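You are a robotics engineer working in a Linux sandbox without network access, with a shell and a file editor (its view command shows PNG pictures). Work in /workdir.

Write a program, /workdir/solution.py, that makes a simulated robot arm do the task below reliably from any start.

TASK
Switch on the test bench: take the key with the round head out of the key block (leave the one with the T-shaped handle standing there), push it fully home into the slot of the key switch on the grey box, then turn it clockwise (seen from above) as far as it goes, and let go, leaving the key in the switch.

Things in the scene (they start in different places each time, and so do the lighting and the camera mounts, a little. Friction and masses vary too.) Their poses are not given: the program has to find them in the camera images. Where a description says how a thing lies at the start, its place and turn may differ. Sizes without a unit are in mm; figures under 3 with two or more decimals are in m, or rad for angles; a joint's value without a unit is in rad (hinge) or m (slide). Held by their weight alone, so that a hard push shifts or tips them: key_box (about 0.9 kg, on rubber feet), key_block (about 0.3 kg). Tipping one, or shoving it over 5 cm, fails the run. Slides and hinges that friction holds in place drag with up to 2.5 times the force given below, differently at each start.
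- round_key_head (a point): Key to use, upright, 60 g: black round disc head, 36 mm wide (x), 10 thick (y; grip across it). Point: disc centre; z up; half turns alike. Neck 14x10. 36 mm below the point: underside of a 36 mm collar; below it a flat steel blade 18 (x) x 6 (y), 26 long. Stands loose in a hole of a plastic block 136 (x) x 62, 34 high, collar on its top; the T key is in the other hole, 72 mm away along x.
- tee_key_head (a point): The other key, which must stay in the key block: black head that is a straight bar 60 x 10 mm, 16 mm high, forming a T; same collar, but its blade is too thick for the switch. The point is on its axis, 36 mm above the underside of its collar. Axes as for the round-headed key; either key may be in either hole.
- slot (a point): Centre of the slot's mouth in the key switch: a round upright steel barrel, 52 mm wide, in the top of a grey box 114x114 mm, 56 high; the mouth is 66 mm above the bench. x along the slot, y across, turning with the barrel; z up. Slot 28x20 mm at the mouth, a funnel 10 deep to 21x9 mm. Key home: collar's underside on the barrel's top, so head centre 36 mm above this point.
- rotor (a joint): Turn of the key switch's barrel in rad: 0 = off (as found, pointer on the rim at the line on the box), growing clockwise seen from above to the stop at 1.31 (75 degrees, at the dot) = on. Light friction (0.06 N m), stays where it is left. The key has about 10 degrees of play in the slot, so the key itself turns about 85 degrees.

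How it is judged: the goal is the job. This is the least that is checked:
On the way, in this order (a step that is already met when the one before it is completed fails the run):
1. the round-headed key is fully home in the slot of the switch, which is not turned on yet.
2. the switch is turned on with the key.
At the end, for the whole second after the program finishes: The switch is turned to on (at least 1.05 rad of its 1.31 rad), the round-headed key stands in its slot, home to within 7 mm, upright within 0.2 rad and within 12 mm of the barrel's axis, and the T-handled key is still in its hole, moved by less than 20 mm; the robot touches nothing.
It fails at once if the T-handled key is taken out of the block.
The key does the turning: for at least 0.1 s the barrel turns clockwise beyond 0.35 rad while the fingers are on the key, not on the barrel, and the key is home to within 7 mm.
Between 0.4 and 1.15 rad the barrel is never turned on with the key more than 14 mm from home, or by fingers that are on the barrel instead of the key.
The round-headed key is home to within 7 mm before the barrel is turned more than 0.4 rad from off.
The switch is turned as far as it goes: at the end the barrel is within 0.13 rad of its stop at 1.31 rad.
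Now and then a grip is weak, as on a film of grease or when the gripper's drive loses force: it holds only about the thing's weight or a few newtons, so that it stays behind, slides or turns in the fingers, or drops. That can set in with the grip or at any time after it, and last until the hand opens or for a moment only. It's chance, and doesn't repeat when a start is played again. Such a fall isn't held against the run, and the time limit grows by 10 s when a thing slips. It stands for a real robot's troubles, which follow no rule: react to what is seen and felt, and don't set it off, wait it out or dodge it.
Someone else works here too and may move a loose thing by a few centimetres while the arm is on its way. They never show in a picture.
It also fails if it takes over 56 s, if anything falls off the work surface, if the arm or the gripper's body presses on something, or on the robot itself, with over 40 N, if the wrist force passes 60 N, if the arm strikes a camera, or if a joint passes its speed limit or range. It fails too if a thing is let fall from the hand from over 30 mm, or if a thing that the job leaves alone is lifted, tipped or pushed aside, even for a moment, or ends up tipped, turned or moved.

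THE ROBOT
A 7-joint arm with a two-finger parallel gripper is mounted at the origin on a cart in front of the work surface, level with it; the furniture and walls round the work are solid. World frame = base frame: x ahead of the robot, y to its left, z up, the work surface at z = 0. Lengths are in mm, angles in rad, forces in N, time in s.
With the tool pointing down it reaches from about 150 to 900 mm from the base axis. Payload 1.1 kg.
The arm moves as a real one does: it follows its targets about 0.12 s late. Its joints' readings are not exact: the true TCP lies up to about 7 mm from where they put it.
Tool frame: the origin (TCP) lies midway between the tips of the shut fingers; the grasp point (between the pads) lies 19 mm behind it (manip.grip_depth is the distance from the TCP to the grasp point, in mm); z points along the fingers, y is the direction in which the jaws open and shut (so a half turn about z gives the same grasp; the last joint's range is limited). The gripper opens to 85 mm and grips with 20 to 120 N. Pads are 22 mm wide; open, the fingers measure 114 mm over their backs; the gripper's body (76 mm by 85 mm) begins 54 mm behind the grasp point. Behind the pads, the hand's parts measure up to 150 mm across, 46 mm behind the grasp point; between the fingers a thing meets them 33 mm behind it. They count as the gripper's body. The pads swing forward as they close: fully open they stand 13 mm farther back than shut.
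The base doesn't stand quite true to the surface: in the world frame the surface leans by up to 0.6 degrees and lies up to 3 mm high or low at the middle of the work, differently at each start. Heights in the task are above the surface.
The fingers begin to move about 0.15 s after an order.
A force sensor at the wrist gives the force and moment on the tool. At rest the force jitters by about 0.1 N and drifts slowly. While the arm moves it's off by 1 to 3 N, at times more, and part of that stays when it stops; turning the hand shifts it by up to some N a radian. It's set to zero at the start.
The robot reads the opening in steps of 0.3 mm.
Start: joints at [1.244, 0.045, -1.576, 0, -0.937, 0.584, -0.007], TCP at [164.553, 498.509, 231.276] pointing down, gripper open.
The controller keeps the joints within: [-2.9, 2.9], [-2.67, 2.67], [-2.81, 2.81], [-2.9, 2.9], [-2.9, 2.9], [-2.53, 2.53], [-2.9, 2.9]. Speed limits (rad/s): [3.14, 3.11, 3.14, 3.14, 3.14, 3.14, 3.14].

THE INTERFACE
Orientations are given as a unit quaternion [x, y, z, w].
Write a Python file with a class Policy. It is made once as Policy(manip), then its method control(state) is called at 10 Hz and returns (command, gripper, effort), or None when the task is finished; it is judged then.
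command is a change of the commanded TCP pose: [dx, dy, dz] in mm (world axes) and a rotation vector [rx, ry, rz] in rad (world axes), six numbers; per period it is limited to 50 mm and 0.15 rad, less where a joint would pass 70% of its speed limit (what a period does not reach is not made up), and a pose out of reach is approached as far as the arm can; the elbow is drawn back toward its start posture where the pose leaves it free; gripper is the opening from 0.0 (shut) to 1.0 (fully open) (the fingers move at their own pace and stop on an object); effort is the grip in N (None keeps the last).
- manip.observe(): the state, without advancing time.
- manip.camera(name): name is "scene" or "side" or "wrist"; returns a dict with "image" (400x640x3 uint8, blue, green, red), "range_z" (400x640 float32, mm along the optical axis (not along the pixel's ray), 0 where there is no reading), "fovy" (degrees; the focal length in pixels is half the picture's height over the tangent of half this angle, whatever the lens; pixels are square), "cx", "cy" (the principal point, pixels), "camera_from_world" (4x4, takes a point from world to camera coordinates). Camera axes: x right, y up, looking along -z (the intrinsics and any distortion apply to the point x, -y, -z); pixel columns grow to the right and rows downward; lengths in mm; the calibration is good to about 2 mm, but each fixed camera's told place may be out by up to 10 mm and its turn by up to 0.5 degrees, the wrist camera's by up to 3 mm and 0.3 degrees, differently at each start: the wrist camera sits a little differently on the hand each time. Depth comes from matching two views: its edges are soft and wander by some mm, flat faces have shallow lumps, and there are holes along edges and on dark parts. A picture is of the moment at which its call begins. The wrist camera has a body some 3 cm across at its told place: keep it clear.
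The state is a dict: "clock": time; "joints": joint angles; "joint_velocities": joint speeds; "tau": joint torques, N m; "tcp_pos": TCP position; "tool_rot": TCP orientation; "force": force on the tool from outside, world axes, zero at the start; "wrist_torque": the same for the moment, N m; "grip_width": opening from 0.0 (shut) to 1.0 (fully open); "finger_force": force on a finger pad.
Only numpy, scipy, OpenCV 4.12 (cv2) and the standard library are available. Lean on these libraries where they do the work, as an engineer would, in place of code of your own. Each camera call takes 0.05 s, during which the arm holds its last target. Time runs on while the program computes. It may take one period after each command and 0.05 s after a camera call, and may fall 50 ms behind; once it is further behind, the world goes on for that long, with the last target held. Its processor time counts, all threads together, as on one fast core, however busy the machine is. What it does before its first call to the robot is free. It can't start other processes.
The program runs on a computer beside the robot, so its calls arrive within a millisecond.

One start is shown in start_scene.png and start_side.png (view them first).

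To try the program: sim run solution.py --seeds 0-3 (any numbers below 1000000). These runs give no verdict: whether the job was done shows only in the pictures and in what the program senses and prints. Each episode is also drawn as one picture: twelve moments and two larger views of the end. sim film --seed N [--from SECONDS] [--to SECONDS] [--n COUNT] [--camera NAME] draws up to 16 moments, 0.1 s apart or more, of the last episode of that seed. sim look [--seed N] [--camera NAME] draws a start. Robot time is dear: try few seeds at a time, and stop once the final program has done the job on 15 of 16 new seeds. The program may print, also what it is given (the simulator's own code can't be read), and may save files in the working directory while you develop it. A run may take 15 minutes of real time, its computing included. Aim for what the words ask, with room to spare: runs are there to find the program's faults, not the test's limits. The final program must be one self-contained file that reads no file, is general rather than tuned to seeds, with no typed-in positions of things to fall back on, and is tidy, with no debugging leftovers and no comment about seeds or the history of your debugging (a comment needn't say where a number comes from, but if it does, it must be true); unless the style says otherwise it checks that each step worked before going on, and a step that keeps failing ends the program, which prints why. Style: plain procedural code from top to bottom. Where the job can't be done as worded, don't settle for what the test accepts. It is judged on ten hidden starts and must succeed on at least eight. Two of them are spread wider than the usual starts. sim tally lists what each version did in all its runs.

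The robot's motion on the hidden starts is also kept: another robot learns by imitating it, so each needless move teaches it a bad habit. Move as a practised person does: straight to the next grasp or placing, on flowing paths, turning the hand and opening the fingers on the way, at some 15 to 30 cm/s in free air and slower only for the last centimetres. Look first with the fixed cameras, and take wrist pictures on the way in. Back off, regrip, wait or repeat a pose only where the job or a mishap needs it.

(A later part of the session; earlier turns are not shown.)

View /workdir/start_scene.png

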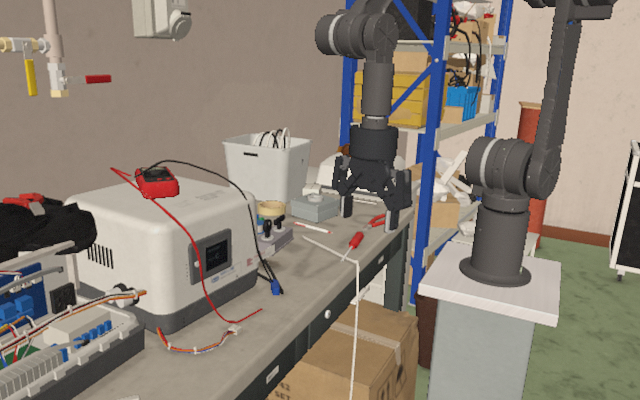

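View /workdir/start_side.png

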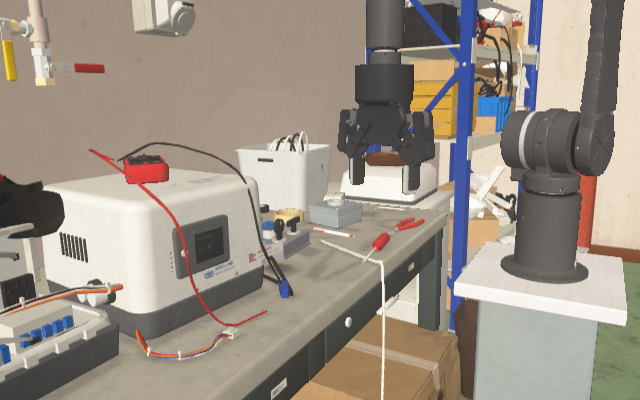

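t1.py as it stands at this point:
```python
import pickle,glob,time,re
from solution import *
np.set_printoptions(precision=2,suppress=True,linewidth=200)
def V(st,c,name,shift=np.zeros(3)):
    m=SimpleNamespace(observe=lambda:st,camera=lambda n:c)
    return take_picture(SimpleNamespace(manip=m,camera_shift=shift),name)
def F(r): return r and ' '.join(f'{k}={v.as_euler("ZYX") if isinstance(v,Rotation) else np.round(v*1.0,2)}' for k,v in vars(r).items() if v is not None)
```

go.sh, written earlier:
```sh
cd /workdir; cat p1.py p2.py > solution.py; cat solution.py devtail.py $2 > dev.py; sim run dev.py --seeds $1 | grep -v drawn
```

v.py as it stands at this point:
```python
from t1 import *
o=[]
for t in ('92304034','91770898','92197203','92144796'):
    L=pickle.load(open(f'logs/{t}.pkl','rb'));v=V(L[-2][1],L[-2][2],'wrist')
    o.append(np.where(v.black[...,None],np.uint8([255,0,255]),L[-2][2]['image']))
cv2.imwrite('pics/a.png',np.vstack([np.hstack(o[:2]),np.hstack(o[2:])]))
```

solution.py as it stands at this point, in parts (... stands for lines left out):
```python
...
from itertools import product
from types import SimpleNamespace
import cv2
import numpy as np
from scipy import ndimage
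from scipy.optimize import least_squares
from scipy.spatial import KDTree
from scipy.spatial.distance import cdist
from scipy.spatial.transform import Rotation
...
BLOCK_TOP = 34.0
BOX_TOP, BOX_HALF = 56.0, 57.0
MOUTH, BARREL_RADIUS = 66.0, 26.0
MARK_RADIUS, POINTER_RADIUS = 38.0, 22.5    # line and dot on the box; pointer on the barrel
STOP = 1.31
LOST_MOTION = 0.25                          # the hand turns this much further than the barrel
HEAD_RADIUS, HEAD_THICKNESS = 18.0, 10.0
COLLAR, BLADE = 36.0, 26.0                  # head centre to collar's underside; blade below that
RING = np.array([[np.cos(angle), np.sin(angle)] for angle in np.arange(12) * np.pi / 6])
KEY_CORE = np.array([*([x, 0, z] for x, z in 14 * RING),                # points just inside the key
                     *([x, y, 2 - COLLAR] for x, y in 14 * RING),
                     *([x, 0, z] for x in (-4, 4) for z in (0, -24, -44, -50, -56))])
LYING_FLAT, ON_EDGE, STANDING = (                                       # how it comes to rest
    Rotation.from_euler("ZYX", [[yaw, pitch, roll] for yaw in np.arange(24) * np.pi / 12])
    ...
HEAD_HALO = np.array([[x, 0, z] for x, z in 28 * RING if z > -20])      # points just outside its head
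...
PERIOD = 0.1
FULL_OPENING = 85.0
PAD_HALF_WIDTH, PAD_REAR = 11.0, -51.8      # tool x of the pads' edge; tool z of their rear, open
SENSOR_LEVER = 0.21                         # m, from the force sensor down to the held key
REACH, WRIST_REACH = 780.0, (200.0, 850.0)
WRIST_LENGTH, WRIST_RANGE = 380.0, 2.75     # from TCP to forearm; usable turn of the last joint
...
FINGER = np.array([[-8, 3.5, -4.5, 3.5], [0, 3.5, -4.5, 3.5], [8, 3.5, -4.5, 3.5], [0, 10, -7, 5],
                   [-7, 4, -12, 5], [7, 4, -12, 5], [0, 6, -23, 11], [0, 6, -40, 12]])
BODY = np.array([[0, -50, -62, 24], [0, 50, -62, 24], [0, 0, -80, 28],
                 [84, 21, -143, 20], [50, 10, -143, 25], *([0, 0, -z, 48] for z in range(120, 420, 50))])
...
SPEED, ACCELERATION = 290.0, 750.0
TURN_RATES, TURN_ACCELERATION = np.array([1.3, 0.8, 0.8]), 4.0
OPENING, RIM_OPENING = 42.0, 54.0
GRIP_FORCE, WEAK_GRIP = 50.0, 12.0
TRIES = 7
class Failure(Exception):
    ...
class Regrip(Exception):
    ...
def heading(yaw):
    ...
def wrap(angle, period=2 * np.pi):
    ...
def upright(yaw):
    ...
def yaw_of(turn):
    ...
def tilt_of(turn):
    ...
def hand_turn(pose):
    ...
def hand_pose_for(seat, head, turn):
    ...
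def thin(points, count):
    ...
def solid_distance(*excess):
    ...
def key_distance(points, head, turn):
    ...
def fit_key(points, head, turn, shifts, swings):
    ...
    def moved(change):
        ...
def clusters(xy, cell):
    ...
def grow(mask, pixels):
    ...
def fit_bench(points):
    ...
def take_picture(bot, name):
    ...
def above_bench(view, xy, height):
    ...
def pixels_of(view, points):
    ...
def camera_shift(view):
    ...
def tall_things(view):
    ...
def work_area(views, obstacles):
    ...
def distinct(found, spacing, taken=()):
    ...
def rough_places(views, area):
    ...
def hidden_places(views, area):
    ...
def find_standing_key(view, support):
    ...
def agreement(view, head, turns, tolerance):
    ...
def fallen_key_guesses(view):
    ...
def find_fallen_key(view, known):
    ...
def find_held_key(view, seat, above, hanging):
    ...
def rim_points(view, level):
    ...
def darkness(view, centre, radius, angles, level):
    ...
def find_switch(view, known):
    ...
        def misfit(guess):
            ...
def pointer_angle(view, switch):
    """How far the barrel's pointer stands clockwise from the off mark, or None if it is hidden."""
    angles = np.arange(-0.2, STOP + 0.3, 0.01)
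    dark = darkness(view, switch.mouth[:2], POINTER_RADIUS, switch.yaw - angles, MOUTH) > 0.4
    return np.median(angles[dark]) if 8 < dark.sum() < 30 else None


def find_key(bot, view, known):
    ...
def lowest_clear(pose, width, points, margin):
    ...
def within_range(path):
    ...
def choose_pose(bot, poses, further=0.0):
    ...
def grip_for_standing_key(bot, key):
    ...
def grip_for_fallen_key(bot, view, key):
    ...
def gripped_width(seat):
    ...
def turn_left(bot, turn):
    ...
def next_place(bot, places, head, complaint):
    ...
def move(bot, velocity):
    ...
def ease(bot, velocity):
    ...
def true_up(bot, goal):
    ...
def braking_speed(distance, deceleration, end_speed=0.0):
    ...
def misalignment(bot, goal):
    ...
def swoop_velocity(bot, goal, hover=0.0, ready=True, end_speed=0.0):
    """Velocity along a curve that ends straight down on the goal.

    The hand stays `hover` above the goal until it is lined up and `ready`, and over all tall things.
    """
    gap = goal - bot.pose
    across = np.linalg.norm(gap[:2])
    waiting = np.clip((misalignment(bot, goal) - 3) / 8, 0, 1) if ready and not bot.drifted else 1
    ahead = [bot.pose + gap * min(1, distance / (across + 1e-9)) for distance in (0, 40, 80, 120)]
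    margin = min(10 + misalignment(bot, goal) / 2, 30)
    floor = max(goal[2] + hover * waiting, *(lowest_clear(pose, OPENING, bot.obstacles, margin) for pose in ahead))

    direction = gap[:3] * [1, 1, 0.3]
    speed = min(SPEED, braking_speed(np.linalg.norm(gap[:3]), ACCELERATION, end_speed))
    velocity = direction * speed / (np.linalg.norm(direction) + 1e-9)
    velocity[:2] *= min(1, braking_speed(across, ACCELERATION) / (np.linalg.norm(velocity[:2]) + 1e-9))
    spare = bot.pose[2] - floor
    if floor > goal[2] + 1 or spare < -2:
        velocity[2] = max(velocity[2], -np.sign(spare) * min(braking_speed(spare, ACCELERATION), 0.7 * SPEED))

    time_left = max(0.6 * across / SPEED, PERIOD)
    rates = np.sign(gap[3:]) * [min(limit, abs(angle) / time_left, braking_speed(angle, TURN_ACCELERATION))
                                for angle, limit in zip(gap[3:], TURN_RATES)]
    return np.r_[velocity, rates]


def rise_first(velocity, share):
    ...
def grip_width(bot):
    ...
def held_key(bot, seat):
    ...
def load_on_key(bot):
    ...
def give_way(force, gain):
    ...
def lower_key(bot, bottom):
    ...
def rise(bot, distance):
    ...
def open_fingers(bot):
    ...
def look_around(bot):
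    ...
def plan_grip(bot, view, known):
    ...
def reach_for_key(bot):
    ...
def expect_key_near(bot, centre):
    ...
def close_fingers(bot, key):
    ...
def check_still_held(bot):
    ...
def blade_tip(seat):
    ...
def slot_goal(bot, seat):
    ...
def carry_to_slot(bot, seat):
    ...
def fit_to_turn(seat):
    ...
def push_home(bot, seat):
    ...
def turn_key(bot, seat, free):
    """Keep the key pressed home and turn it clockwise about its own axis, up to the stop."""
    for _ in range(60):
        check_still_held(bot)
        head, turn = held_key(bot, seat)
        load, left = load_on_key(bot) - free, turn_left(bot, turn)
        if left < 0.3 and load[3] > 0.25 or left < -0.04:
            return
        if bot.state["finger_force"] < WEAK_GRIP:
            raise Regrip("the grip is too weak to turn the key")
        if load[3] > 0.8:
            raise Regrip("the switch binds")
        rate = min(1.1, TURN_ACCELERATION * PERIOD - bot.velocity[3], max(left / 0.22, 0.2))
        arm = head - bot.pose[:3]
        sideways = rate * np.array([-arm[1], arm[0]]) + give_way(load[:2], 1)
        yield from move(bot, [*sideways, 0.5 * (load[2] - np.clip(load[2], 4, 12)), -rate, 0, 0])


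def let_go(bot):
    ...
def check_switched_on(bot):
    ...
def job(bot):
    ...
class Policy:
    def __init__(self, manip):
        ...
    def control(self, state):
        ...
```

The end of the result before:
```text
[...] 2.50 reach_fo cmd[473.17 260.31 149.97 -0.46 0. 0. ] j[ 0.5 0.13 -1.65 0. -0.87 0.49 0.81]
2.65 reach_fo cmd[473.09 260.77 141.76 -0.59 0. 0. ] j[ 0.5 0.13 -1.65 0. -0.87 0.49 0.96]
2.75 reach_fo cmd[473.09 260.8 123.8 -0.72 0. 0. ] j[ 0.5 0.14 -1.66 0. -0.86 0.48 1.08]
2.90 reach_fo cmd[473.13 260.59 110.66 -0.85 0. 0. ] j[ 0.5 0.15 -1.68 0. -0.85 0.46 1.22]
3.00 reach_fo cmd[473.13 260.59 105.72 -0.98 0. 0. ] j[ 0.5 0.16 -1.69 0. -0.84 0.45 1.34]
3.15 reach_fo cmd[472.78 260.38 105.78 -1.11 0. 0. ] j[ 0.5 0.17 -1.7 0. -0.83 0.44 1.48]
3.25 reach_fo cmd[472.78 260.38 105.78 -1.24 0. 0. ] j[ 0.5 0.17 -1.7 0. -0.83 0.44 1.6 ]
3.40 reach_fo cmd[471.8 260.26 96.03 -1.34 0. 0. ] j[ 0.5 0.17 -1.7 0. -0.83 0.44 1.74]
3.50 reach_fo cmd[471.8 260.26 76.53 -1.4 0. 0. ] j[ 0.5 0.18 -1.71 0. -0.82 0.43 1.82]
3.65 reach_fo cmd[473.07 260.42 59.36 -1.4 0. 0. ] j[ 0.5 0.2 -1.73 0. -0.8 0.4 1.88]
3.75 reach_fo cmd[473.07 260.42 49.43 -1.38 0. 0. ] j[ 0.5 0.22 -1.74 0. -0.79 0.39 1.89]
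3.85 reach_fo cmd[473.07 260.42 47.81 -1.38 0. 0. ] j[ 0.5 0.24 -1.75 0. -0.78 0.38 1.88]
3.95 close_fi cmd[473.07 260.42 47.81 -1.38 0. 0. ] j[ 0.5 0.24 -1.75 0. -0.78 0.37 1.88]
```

```bash
cd /workdir; python3 - <<'E'
s=open('solution.py').read()
def rep(a,b):
    global s
    assert s.count(a)==1,a
    s=s.replace(a,b)
rep('''up to the stop."""
''','''up to the stop."""
    running = 0.1
''')
rep('''        if left < 0.3 and load[3] > 0.25 or left < -0.04:
            return
''','''        if left > 0.1:
            running = load[3]
        if left < 0.05 and load[3] > running + 0.12 or left < -0.04:
            return
''')
rep('''    speed = min(SPEED, braking_speed(np.linalg.norm(gap[:3]), ACCELERATION, end_speed))
''','''    turning_time = max(abs(gap[3:]) / TURN_RATES) + 1e-9
    pace = np.clip(across / turning_time, SPEED / 2, SPEED) if across > 11 else SPEED
    speed = min(pace, braking_speed(np.linalg.norm(gap[:3]), ACCELERATION, end_speed))
''')
open('solution.py','w').write(s)
E
cat > v.py <<'E'
from t1 import *
fs=sorted(glob.glob('logs/11209623/*'));L=[pickle.load(open(f,'rb')) for f in (fs[2],fs[-1])]
v=V(L[1][1],L[1][2],'wrist',camera_shift(V(L[0][1],L[0][2],'wrist')))
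sw=find_switch(v,None);print(F(sw))
for r in(21.5,22.5,23.5): a=np.arange(1,1.6,.02);print(darkness(v,sw.mouth[:2],r,sw.yaw-np.arange(-.2,1.6,.02),MOUTH)[-30:])
cv2.imwrite('pics/a.png',cv2.resize(L[1][2]['image'][100:320,130:400],None,fx=3,fy=3))
E
python3 v.py
```

View /workdir/pics/a.png

```text
mouth=[ 492.43 -120.54   64.65] yaw=-0.37 lead=0.95
[ 0.02  0.01  0.01  0.01  0.03  0.02  0.02  0.02  0.02  0.02  0.    0.08  0.08  0.35  0.52  0.53  0.54  0.5   0.2   0.2   0.03  0.01  0.01  0.02  0.    0.02  0.02 -0.01  0.02  0.  ]
[ 0.01  0.01  0.01 -0.01 -0.01  0.    0.    0.   -0.01  0.03  0.03 -0.01  0.29  0.29  0.48  0.55  0.55  0.52  0.33  0.04 -0.01 -0.01  0.    0.01  0.05  0.05  0.02  0.   -0.01 -0.01]
[ 0.06  0.06  0.05 -0.01  0.05  0.05  0.05  0.01  0.07  0.03  0.01  0.01  0.1   0.4   0.56  0.56  0.54  0.56  0.2   0.17  0.01  0.01  0.03  0.03  0.03  0.05  0.03  0.01  0.    0.05]
```

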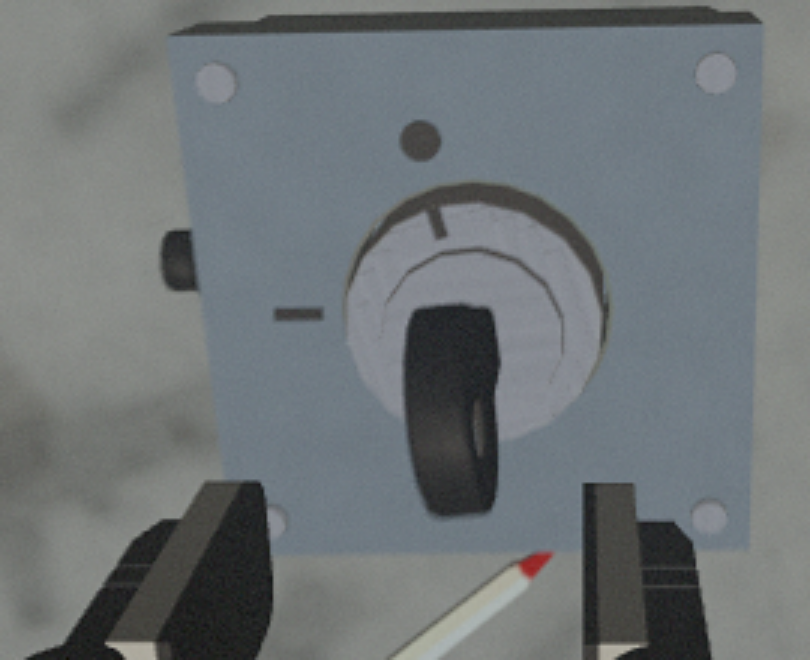

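```bash
cd /workdir; sed -i 's/MOUTH) > 0.4$/MOUTH) > 0.25/; s/if 8 < dark.sum() < 30/if 5 < dark.sum() < 30/' solution.py; rm -r logs/*; bash go.sh 40-44 hk_drop.py
```

```bash
cd /workdir; wc -l solution.py; sed -n '1,70p;440,900p' solution.py
```

```text
seed 40: ran (23.01 s, 0.06 s of it while the program computed)
  peaks (forces smoothed over 0.04 s; joint_speed as a share of its limit): {'wrist_N': 24.78, 'joint_speed': 0.63}
  printed:
    forced drop at 4.35 [496.51  68.67 173.36]
    At 5.0 s the key slipped out of the fingers.
    At 15.7 s the key is home, but not held so that it can be turned.
    The switch is on.
    log 13943976
seed 41: ran (12.51 s, 0.46 s of it while the program computed)
  peaks (forces smoothed over 0.04 s; joint_speed as a share of its limit): {'wrist_N': 5.18, 'joint_speed': 0.53}; upsets: ['key_box was moved 15 mm at 2.3 s']
  printed:
    forced drop at 4.85 [508.33  13.76 173.22]
    At 5.6 s the key slipped out of the fingers.
    At 6.3 s the key lies where the hand has no room.
    At 10.5 s the key lies where the hand has no room.
    At 10.9 s the key lies where the hand has no room.
    Stopped: no round-headed key that can be gripped is in sight.
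    log 13055863
seed 42: ran (22.32 s, 0.12 s of it while the program computed)
  peaks (forces smoothed over 0.04 s; joint_speed as a share of its limit): {'wrist_N': 23.06, 'joint_speed': 0.64}
  printed:
    forced drop at 5.85 [553.08 150.55 174.49]
    At 6.5 s the key slipped out of the fingers.
    At 6.5 s the key lies where the hand has no room.
    At 14.8 s the key is home, but not held so that it can be turned.
    The switch is on.
    log 13604639
seed 43: ran (24.27 s, 0.32 s of it while the program computed)
  peaks (forces smoothed over 0.04 s; joint_speed as a share of its limit): {'wrist_N': 16.56, 'joint_speed': 0.63}
  printed:
    forced drop at 4.9 [499.15 -79.86 171.82]
    At 5.5 s the key slipped out of the fingers.
    At 16.4 s the key is home, but not held so that it can be turned.
    The switch is on.
    log 14031980
seed 44: ran (30.39 s, 0.39 s of it while the program computed)
  peaks (forces smoothed over 0.04 s; joint_speed as a share of its limit): {'wrist_N': 9.11, 'joint_speed': 0.69}
  printed:
    forced drop at 3.55 [404.89 193.13 135.1 ]
    At 4.3 s the key slipped out of the fingers.
    At 4.7 s the key lies where the hand has no room.
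    At 5.0 s the key lies where the hand has no room.
    At 5.3 s the key lies where the hand has no room.
    At 7.0 s the key lies where the hand has no room.
    At 17.3 s the key is home, but not held so that it can be turned.
    The switch is on.
    log 14926426
5 run
```

```text
969 solution.py
"""Take the round-headed key from its block, push it into the key switch and turn it on.

The fixed cameras give the rough places of keys and box. The wrist camera tracks the key, the
slot and the key's seat in the fingers on the way in. Insertion and turn go by feel.

Lengths are in mm and angles in rad. A hand pose is [x, y, z, yaw, pitch, roll], with pitch and
roll zero when the tool points down. A key's pose is its `head` centre and its rotation `turn`;
its `seat` is the same in the tool frame. The steps are generators that yield one command a period.
"""
from itertools import product
from types import SimpleNamespace

import cv2
import numpy as np
from scipy import ndimage
from scipy.optimize import least_squares
from scipy.spatial import KDTree
from scipy.spatial.distance import cdist
from scipy.spatial.transform import Rotation

# The things
BLOCK_TOP = 34.0
BOX_TOP, BOX_HALF = 56.0, 57.0
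MOUTH, BARREL_RADIUS = 66.0, 26.0
MARK_RADIUS, POINTER_RADIUS = 38.0, 22.5    # line and dot on the box; pointer on the barrel
STOP = 1.31
LOST_MOTION = 0.25                          # the hand turns this much further than the barrel
HEAD_RADIUS, HEAD_THICKNESS = 18.0, 10.0
COLLAR, BLADE = 36.0, 26.0                  # head centre to collar's underside; blade below that
RING = np.array([[np.cos(angle), np.sin(angle)] for angle in np.arange(12) * np.pi / 6])
KEY_CORE = np.array([*([x, 0, z] for x, z in 14 * RING),                # points just inside the key
                     *([x, y, 2 - COLLAR] for x, y in 14 * RING),
                     *([x, 0, z] for x in (-4, 4) for z in (0, -24, -44, -50, -56))])
LYING_FLAT, ON_EDGE, STANDING = (                                       # how it comes to rest
    Rotation.from_euler("ZYX", [[yaw, pitch, roll] for yaw in np.arange(24) * np.pi / 12])
    for pitch, roll in ((0, 1.82), (np.pi / 2, 0), (0, 0)))
HEAD_HALO = np.array([[x, 0, z] for x, z in 28 * RING if z > -20])      # points just outside its head

# The robot
PERIOD = 0.1
FULL_OPENING = 85.0
PAD_HALF_WIDTH, PAD_REAR = 11.0, -51.8      # tool x of the pads' edge; tool z of their rear, open
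SENSOR_LEVER = 0.21                         # m, from the force sensor down to the held key
REACH, WRIST_REACH = 780.0, (200.0, 850.0)
WRIST_LENGTH, WRIST_RANGE = 380.0, 2.75     # from TCP to forearm; usable turn of the last joint
# The hand as spheres (tool x, y, z, radius); a finger's y is measured from the face of its pad
FINGER = np.array([[-8, 3.5, -4.5, 3.5], [0, 3.5, -4.5, 3.5], [8, 3.5, -4.5, 3.5], [0, 10, -7, 5],
                   [-7, 4, -12, 5], [7, 4, -12, 5], [0, 6, -23, 11], [0, 6, -40, 12]])
BODY = np.array([[0, -50, -62, 24], [0, 50, -62, 24], [0, 0, -80, 28],
                 [84, 21, -143, 20], [50, 10, -143, 25], *([0, 0, -z, 48] for z in range(120, 420, 50))])

# The way of working
SPEED, ACCELERATION = 290.0, 750.0
TURN_RATES, TURN_ACCELERATION = np.array([1.3, 0.8, 0.8]), 4.0
OPENING, RIM_OPENING = 42.0, 54.0
GRIP_FORCE, WEAK_GRIP = 50.0, 12.0
TRIES = 7


class Failure(Exception):
    """The job cannot be done."""


class Regrip(Exception):
    """The key has to be gripped afresh before the job can go on."""


# ---------------------------------------------------------------- geometry

def heading(yaw):
            guess = least_squares(misfit, guess, loss=loss, x_scale=[1, 1, 0.02], max_nfev=15, ftol=1e-3).x
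        close = abs(misfit(guess)) < 2
        on_top = np.linalg.norm(top[:, :2] - guess[:2], axis=1) < BARREL_RADIUS
        if close[:len(square)].mean() < 0.75 or close[len(square):].sum() < 30 or on_top.sum() < 100:
            continue

        quarters = guess[2] + np.arange(4) * np.pi / 2
        marks = darkness(view, guess[:2], MARK_RADIUS, np.r_[quarters, quarters - STOP], BOX_TOP)
        votes = marks.clip(0).reshape(2, 4).sum(axis=0)
        if known:
            votes += known.lead * (np.cos(quarters - known.yaw) > 0.7)
        lead = np.diff(np.sort(votes))[-1]
        if lead > 0.3:
            return SimpleNamespace(mouth=np.r_[guess[:2], np.median(top[on_top, 2])],
                                   yaw=wrap(quarters[votes.argmax()]), lead=lead)
    return None


def pointer_angle(view, switch):
    """How far the barrel's pointer stands clockwise from the off mark, or None if it is hidden."""
    angles = np.arange(-0.2, STOP + 0.3, 0.01)
    dark = darkness(view, switch.mouth[:2], POINTER_RADIUS, switch.yaw - angles, MOUTH) > 0.25
    return np.median(angles[dark]) if 5 < dark.sum() < 30 else None


def find_key(bot, view, known):
    """The round-headed key in the block or, once it has been handled, wherever it has got to."""
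    key = find_standing_key(view, BLOCK_TOP)
    if key or not bot.handled:
        return key
    bot.switch = find_switch(view, bot.switch) or bot.switch
    key = find_standing_key(view, MOUTH)
    if key and bot.switch and np.linalg.norm(key.head[:2] - bot.switch.mouth[:2]) < 8:
        return key
    return (known and find_fallen_key(view, known)) or find_fallen_key(view, None)


# ---------------------------------------------------------------- choosing poses

def lowest_clear(pose, width, points, margin):
    """The lowest TCP height at which the hand, placed and turned like this, stays over the points."""
    spheres = np.vstack([BODY, *((FINGER + [0, width / 2, 0, 0]) * [1, side, 1, 1] for side in (-1, 1))])
    centres = hand_turn(pose).apply(spheres[:, :3]) + [*pose[:2], 0]
    inside = (spheres[:, 3:] + margin) ** 2 - cdist(centres[:, :2], points[:, :2], "sqeuclidean")
    sphere, point = np.nonzero(inside > 0)
    return np.max(points[point, 2] + np.sqrt(inside[sphere, point]) - centres[sphere, 2], initial=-np.inf)


def within_range(path):
    """Whether the arm's reach and its last joint allow these hand poses, passed through in order."""
    x, y, z = hand_turn(path).as_matrix().transpose(2, 0, 1)[:, :, :2]
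    wrist = path[:, :2] - WRIST_LENGTH * z
    last_joint = np.unwrap(np.arctan2(np.sum(wrist * y, axis=1), np.sum(wrist * x, axis=1)))
    return abs(last_joint[1:]).max() < WRIST_RANGE and WRIST_REACH[0] < np.linalg.norm(wrist[-1]) < WRIST_REACH[1]


def choose_pose(bot, poses, further=0.0):
    """The pose that takes least turning while leaving room for wrist and camera, and its cost.

    `further` is the yaw through which the hand is to turn on from there.
    """
    options = []
    for pose, lap in product(poses, (-1, 0, 1)):
        pose = pose + [0, 0, 0, lap * 2 * np.pi, 0, 0]
        if abs(pose[3] - bot.pose[3]) > 2 * np.pi:
            continue
        onward = np.linspace(pose, pose + [0, 0, 0, further, 0, 0], 4 if further else 1)
        cost = np.linalg.norm((pose - bot.pose)[3:])
        if not within_range(np.vstack([np.linspace(bot.pose, pose, 8), onward])):
            cost += 100
        else:
            overlap = max(lowest_clear(each, OPENING, bot.obstacles, 25) for each in onward) - pose[2]
            cost += 10 + overlap / 5 if overlap > 0 else 0
        options.append((pose, cost))
    return min(options, key=lambda option: option[1])


def grip_for_standing_key(bot, key):
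    """The seat for a grip from above across the head's faces, with the better of two hand headings."""
    seat = SimpleNamespace(head=np.array([0, 0, -bot.manip.grip_depth - 1.5]),
                           turn=Rotation.from_euler("x", np.pi), by_rim=False)
    poses = [hand_pose_for(seat, key.head, key.turn * upright(half)) for half in (0, np.pi)]
    further = -turn_left(bot, key.turn) if key.support == MOUTH else 0
    return seat, choose_pose(bot, poses, further)[0]


def grip_for_fallen_key(bot, view, key):
    """A seat from which the key can be stood up, with room for the hand where it lies, or None.

    The hand leans over the head and grips it across the faces or, if it lies flat, across the rim.
    """
    distance = np.linalg.norm(view.points[..., :2] - key.head[:2], axis=2)
    points = view.points[view.solid & (view.height > 3) & (view.height < 300) & (distance < 350)]
    points = points[key_distance(points, key.head, key.turn) > 4]
    close = np.linalg.norm(points[:, :2] - key.head[:2], axis=1) < 50
    bench = [above_bench(view, key.head[:2] + xy, 0.5) for xy in np.mgrid[-45:46:3, -45:46:3].reshape(2, -1).T]
    around = np.vstack([thin(points[close], 1500), thin(points[~close], 1500), bench])

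    options = []
    for quarter, lean, skew in product(range(4), np.radians([0, 20, 40, 55, 62, 70]), (0, -0.3, 0.3, -0.6, 0.6)):
        by_rim = quarter % 2 == 1
        in_key = Rotation.from_euler("y", skew) * Rotation.from_euler("ZYX", [quarter * np.pi / 2, -lean, np.pi])
        hand = key.turn * in_key
        rise_x, rise_y, rise_z = hand.as_matrix()[2]
        if rise_z > -0.55 or abs(rise_y) > 0.3 or skew and not by_rim:
            continue
        seat = SimpleNamespace(head=np.array([np.clip(-12 * rise_x, -6, 6), 0, -bot.manip.grip_depth]),
                               turn=in_key.inv(), by_rim=by_rim)
        for _ in range(4):      # draw the hand back along its axis until it is clear
            pose = hand_pose_for(seat, key.head, key.turn)
            overlap = max(lowest_clear(pose, gripped_width(seat), around, 1),
                          lowest_clear(pose, RIM_OPENING, around, 1)) - pose[2]
            if overlap < 0.3 or seat.head[2] > 0:
                break
            seat.head[2] -= overlap / rise_z
        turning = choose_pose(bot, [pose])[1]
        if overlap < 0.3 and seat.head[2] < -2 and turning < 10:
            options.append((0.1 * turning + abs(skew) + 1.3 * lean + tilt_of(hand) - 6 / seat.head[2], seat))
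    return min(options, key=lambda option: option[0], default=(0, None))[1]


def gripped_width(seat):
    return 2 * HEAD_RADIUS if seat.by_rim else HEAD_THICKNESS


def turn_left(bot, turn):
    """How far the hand has yet to turn a key that it holds like this in the slot."""
    return wrap(yaw_of(turn) - bot.switch.yaw + STOP + LOST_MOTION - 0.8, np.pi) + 0.8


def next_place(bot, places, head, complaint):
    """The next place to look for a thing; one is struck off when `head` has got over it."""
    at_rest = np.linalg.norm(bot.velocity[:3]) < 20 and np.linalg.norm(bot.velocity[3:]) < 0.4
    if places and at_rest and np.linalg.norm(places[0] - head[:2]) < 3:
        places.pop(0)
    if not places:
        raise Failure(complaint)
    return places[0]


# ---------------------------------------------------------------- moving and feeling

def move(bot, velocity):
    """Move the commanded pose at this velocity for one period."""
    before = bot.pose
    bot.velocity = np.array(velocity, float)
    bot.pose = before + bot.velocity * PERIOD
    bot.drifted |= abs(bot.pose[4:]).max() > 0.25 and abs(bot.velocity[4:]).max() > 0.7
    turn = hand_turn(bot.pose) * hand_turn(before).inv()
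    bot.state = yield [*(bot.pose - before)[:3], *turn.as_rotvec()], bot.opening / FULL_OPENING, GRIP_FORCE


def ease(bot, velocity):
    """Move for one period at a velocity as near to this one as gentle acceleration allows."""
    change = np.array(velocity, float) - bot.velocity
    for part, limit in ((change[:2], ACCELERATION), (change[2:3], ACCELERATION), (change[3:], TURN_ACCELERATION)):
        part *= min(1, 1.3 * limit * PERIOD / (np.linalg.norm(part) + 1e-9))
    yield from move(bot, bot.velocity + change)


def true_up(bot, goal):
    """Once over the goal after a wide tilt, stop and take the pose from the arm.

    Joint speed limits can cut such a motion short, and what is lost is not made up.
    """
    if bot.drifted and misalignment(bot, goal) < 3 and abs(bot.velocity[2]) < 30:
        for _ in range(3):
            yield from move(bot, np.zeros(6))
        angles = Rotation.from_quat(bot.state["tool_rot"]).as_euler("ZYX") - [0, 0, np.pi]
        bot.pose = np.r_[bot.state["tcp_pos"], bot.pose[3:] + wrap(angles - bot.pose[3:])]
        bot.drifted = False


def braking_speed(distance, deceleration, end_speed=0.0):
    """The speed from which one can still slow down within the distance."""
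    half_step = deceleration * PERIOD / 2
    speed = np.sqrt((half_step + end_speed) ** 2 + 2 * deceleration * abs(distance)) - half_step
    return min(speed, abs(distance) / PERIOD + end_speed)


def misalignment(bot, goal):
    """About how far the fingers are from standing straight over their place in the goal pose."""
    gap = goal - bot.pose
    return np.linalg.norm(gap[:2]) + 40 * abs(gap[3:]).sum()


def swoop_velocity(bot, goal, hover=0.0, ready=True, end_speed=0.0):
    """Velocity along a curve that ends straight down on the goal.

    The hand stays `hover` above the goal until it is lined up and `ready`, and over all tall things.
    """
    gap = goal - bot.pose
    across = np.linalg.norm(gap[:2])
    waiting = np.clip((misalignment(bot, goal) - 3) / 8, 0, 1) if ready and not bot.drifted else 1
    ahead = [bot.pose + gap * min(1, distance / (across + 1e-9)) for distance in (0, 40, 80, 120)]
    margin = min(10 + misalignment(bot, goal) / 2, 30)
    floor = max(goal[2] + hover * waiting, *(lowest_clear(pose, OPENING, bot.obstacles, margin) for pose in ahead))

    direction = gap[:3] * [1, 1, 0.3]
    turning_time = max(abs(gap[3:]) / TURN_RATES) + 1e-9
    pace = np.clip(across / turning_time, SPEED / 2, SPEED) if across > 11 else SPEED
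    speed = min(pace, braking_speed(np.linalg.norm(gap[:3]), ACCELERATION, end_speed))
    velocity = direction * speed / (np.linalg.norm(direction) + 1e-9)
    velocity[:2] *= min(1, braking_speed(across, ACCELERATION) / (np.linalg.norm(velocity[:2]) + 1e-9))
    spare = bot.pose[2] - floor
    if floor > goal[2] + 1 or spare < -2:
        velocity[2] = max(velocity[2], -np.sign(spare) * min(braking_speed(spare, ACCELERATION), 0.7 * SPEED))

    time_left = max(0.6 * across / SPEED, PERIOD)
    rates = np.sign(gap[3:]) * [min(limit, abs(angle) / time_left, braking_speed(angle, TURN_ACCELERATION))
                                for angle, limit in zip(gap[3:], TURN_RATES)]
    return np.r_[velocity, rates]


def rise_first(velocity, share):
    """The velocity with all but its vertical part cut down to a share between 0 and 1."""
    share = np.clip(share, 0, 1)
    return velocity * [share, share, 1, share, share, share]


def grip_width(bot):
    return bot.state["grip_width"] * FULL_OPENING


def held_key(bot, seat):
    """Head and turn of the held key in the commanded pose."""
    hand = hand_turn(bot.pose)
    return bot.pose[:3] + hand.apply(seat.head), hand * seat.turn


def load_on_key(bot):
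    """Force on the key and moment about the vertical.

    With the hand upright, the sideways force is taken from the tilting moment, which drifts less.
    """
    force, moment = bot.state["force"], bot.state["wrist_torque"]
    if abs(bot.pose[4:]).max() < 0.1:
        force = [-moment[1] / SENSOR_LEVER, moment[0] / SENSOR_LEVER, force[2]]
    return np.r_[force, moment[2]]


def give_way(force, gain):
    """Sideways velocity that yields to the part of a force beyond 2 N."""
    size = np.linalg.norm(force)
    return force * min(gain * max(size - 2, 0), 15) / (size + 1e-9)


def lower_key(bot, bottom):
    """Lower the key, yielding sideways, until it bears on something or the TCP is just past `bottom`.

    Returns the load as it read before the key touched.
    """
    free = load_on_key(bot)
    for step in range(80):
        if step <= 2 and bot.pose[2] > bottom + 15:
            free = load_on_key(bot)
        load = load_on_key(bot) - free
        if load[2] > 4 or bot.pose[2] < bottom - 4 or grip_width(bot) < HEAD_THICKNESS / 2:
            break
        speed = np.clip((bot.pose[2] - bottom) / 0.12, 10, 30)
        yield from move(bot, [*give_way(load[:2], 2), -speed, 0, 0, 0])
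    overshoot = bot.state["tcp_pos"][2] - bot.pose[2] - 2
    if overshoot > 1:
        yield from move(bot, [0, 0, overshoot / PERIOD, 0, 0, 0])
    return free


def rise(bot, distance):
    top = bot.pose[2] + distance
    while bot.pose[2] < top - 0.5:
        yield from ease(bot, [0, 0, min(200, braking_speed(top - bot.pose[2], ACCELERATION)), 0, 0, 0])


def open_fingers(bot):
    width = grip_width(bot)
    bot.opening = RIM_OPENING if width > 25 else OPENING
    for _ in range(10):
        yield from move(bot, np.zeros(6))
        if grip_width(bot) > min(width + 4, bot.opening - 2):
            return
    raise Failure("the fingers do not open")


# ---------------------------------------------------------------- the steps

def look_around(bot):
    """List where to look for key and box, and check the wrist camera's mounting against the fingers.

    What the fixed cameras do not show is looked for where they cannot see, then all over the bench.
    """
    views = [take_picture(bot, name) for name in ("scene", "side")]
    bot.obstacles = np.vstack([tall_things(view) for view in views])
    area = work_area(views, bot.obstacles)
    keys, boxes = rough_places(views, area)
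    strips = [strip.mean(axis=0) for strip in np.array_split(area.data[np.argsort(area.data[:, 1])], 4)]
    strips.sort(key=lambda place: np.linalg.norm(place - area.data.mean(axis=0)))
    hidden = hidden_places(views, area)[:1]
    bot.key_places, bot.box_places = keys + hidden + strips, boxes + strips
    bot.camera_shift = camera_shift(take_picture(bot, "wrist"))


def plan_grip(bot, view, known):
    """The key as this picture shows it, with the `seat` to grip it in and the hand's `goal`, or None."""
    key = find_key(bot, view, known)
    if key is None:
        return None
    unmoved = known and known.support == key.support and np.linalg.norm(key.head - known.head) < 4
    if key.support:
        if unmoved:
            key.turn *= upright(wrap(yaw_of(known.turn) - yaw_of(key.turn), np.pi) / 2)
        key.seat, key.goal = grip_for_standing_key(bot, key)
    else:
        key.seat = known.seat if unmoved else grip_for_fallen_key(bot, view, key)
        if key.seat is None:
            print(f"At {bot.state['clock']:.1f} s the key lies where the hand has no room.")
            return None
        key.goal = choose_pose(bot, [hand_pose_for(key.seat, key.head, key.turn)])[0]
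    key.seen_close = np.linalg.norm(view.tcp[:2] - key.head[:2]) < 60
    return key


def reach_for_key(bot):
    """Bring the open fingers round the key's head, following it with the wrist camera."""
    bot.opening = OPENING
    key, misses, next_look = None, 0, 0 if bot.handled else 3
    for step in range(200):
        if step >= next_look and not (key and key.seen_close and bot.pose[2] < key.goal[2] + 15):
            seen = plan_grip(bot, take_picture(bot, "wrist"), key)
            misses = 0 if seen else misses + 1
            key = seen or (key if key and misses < (8 if key.support else 4) else None)
            next_look = step + (2 if key and np.linalg.norm((key.goal - bot.pose)[:2]) < 130 else 3)

        if key is None:
            place = next_place(bot, bot.key_places, bot.pose, "no round-headed key that can be gripped is in sight")
            velocity = swoop_velocity(bot, np.r_[place, 200, bot.pose[3], 0, 0])
            clear_height = 130
        else:
            if key.seen_close and misalignment(bot, key.goal) < 1.5 and abs(bot.pose[2] - key.goal[2]) < 0.7:
                return key
            yield from true_up(bot, key.goal)
            bot.opening = RIM_OPENING if key.seat.by_rim else OPENING
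            hover = 58 if key.support else 95
            opened = grip_width(bot) > bot.opening - 12 or bot.pose[2] < key.goal[2] + 15
            velocity = swoop_velocity(bot, key.goal, hover, key.seen_close and opened)
            clear_height = key.goal[2] + hover - 10 if misalignment(bot, key.goal) > 11 else -np.inf
        yield from ease(bot, rise_first(velocity, 1 + (bot.pose[2] - clear_height) / 15))
    raise Failure("the hand cannot get at the key")


def expect_key_near(bot, centre):
    """Note the places from which to look for the key here, the part that the hand hides first."""
    bot.key_places = [centre, *(centre - 130 * heading(bot.pose[3] + quarter * np.pi / 2) for quarter in range(4))]


def close_fingers(bot, key):
    bot.opening, bot.handled = 0.0, True
    expect_key_near(bot, key.head[:2])
    for _ in range(8):
        yield from move(bot, np.zeros(6))
        if bot.state["finger_force"] > 1 and abs(grip_width(bot) - gripped_width(key.seat)) < 4:
            return
    raise Regrip(f"the fingers closed to {grip_width(bot):.0f} mm, not on the key's head")


def check_still_held(bot):
    if grip_width(bot) < HEAD_THICKNESS / 2:
        expect_key_near(bot, np.array(bot.state["tcp_pos"][:2]))
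        raise Regrip("the key slipped out of the fingers")


def blade_tip(seat):
    return seat.head + seat.turn.apply([0, 0, -COLLAR - BLADE])


def slot_goal(bot, seat):
    """The hand pose with the blade just over the slot or, until that is seen, a pose to look from."""
    if bot.switch is None:
        place = next_place(bot, bot.box_places, held_key(bot, seat)[0], "the key switch is nowhere in sight")
        head, yaw = np.r_[place, 190], np.arctan2(place[1], place[0])
    else:
        head, yaw = bot.switch.mouth + [0, 0, COLLAR + BLADE + 3], bot.switch.yaw
    poses = [hand_pose_for(seat, head, upright(yaw + half)) for half in (0, np.pi)]
    return choose_pose(bot, poses, -STOP - LOST_MOTION if fit_to_turn(seat) else 0)[0]


def carry_to_slot(bot, seat):
    """Draw the key out and bring its blade just over the slot, watching both key and box."""
    start, lifting, seen_close, waited = bot.pose.copy(), True, False, 0
    for step in range(150):
        lifted, away = bot.pose[2] - start[2], np.linalg.norm((bot.pose - start)[:2])
        check_still_held(bot)
        if bot.state["finger_force"] < WEAK_GRIP and misalignment(bot, start) < 2:
            yield from lower_key(bot, start[2] + 3)
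            raise Regrip("the grip is too weak to carry the key")
        if step % 2 == 0 and step >= 4:
            view = take_picture(bot, "wrist")
            held = find_held_key(view, seat, BLOCK_TOP if away < 60 else MOUTH, hanging=True)
            if held and (lifting or np.linalg.norm(blade_tip(held) - blade_tip(seat)) > 1.5):
                seat = held
            switch = find_switch(view, bot.switch)
            if switch:
                bot.switch, seen_close = switch, np.linalg.norm(view.tcp[:2] - switch.mouth[:2]) < 60

        goal = slot_goal(bot, seat)
        if bot.switch is None:
            velocity = swoop_velocity(bot, goal)
        else:
            waited = waited + 1 if misalignment(bot, goal) < 3 else 0
            ready = seen_close or waited > 6
            if ready and not lifting and bot.pose[2] < goal[2] + 3 and misalignment(bot, goal) < 4:
                yield from move(bot, (np.r_[goal[:2], bot.pose[2] - 3, goal[3:]] - bot.pose) / PERIOD)
                return seat
            yield from true_up(bot, goal)
            velocity = swoop_velocity(bot, goal, 25, ready, end_speed=30)
        lifting = lifting and lifted < 95 and bot.pose[2] < goal[2] + 25
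        if lifting:
            velocity = rise_first(velocity, (lifted - 35) / 55)
            velocity[2] = min(100 if lifted < 20 else 200, braking_speed(105 - lifted, ACCELERATION))
        yield from ease(bot, velocity)
    raise Failure("the hand cannot bring the key to the slot")


def fit_to_turn(seat):
    """Whether the key sits square and deep enough in the fingers to be turned."""
    return not seat.by_rim and tilt_of(seat.turn) < 0.25 and seat.head[2] < -6


def push_home(bot, seat):
    """Push the key down the slot. Returns its seat, the load reading at no load, and how far it is from home."""
    home = bot.switch.mouth[2] + COLLAR
    expect_key_near(bot, bot.switch.mouth[:2])
    free = yield from lower_key(bot, bot.pose[2] + home - held_key(bot, seat)[0][2])
    check_still_held(bot)
    view = take_picture(bot, "wrist")
    seat = find_held_key(view, seat, MOUTH, hanging=False) or seat
    return seat, free, (view.tcp + view.tool @ seat.head)[2] - home


def turn_key(bot, seat, free):
    """Keep the key pressed home and turn it clockwise about its own axis, up to the stop."""
    running = 0.1
    for _ in range(60):
        check_still_held(bot)
        head, turn = held_key(bot, seat)
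        load, left = load_on_key(bot) - free, turn_left(bot, turn)
        if left > 0.1:
            running = load[3]
        if left < 0.05 and load[3] > running + 0.12 or left < -0.04:
            return
        if bot.state["finger_force"] < WEAK_GRIP:
            raise Regrip("the grip is too weak to turn the key")
        if load[3] > 0.8:
            raise Regrip("the switch binds")
        rate = min(1.1, TURN_ACCELERATION * PERIOD - bot.velocity[3], max(left / 0.22, 0.2))
        arm = head - bot.pose[:3]
        sideways = rate * np.array([-arm[1], arm[0]]) + give_way(load[:2], 1)
        yield from move(bot, [*sideways, 0.5 * (load[2] - np.clip(load[2], 4, 12)), -rate, 0, 0])


def let_go(bot):
    yield from open_fingers(bot)
```

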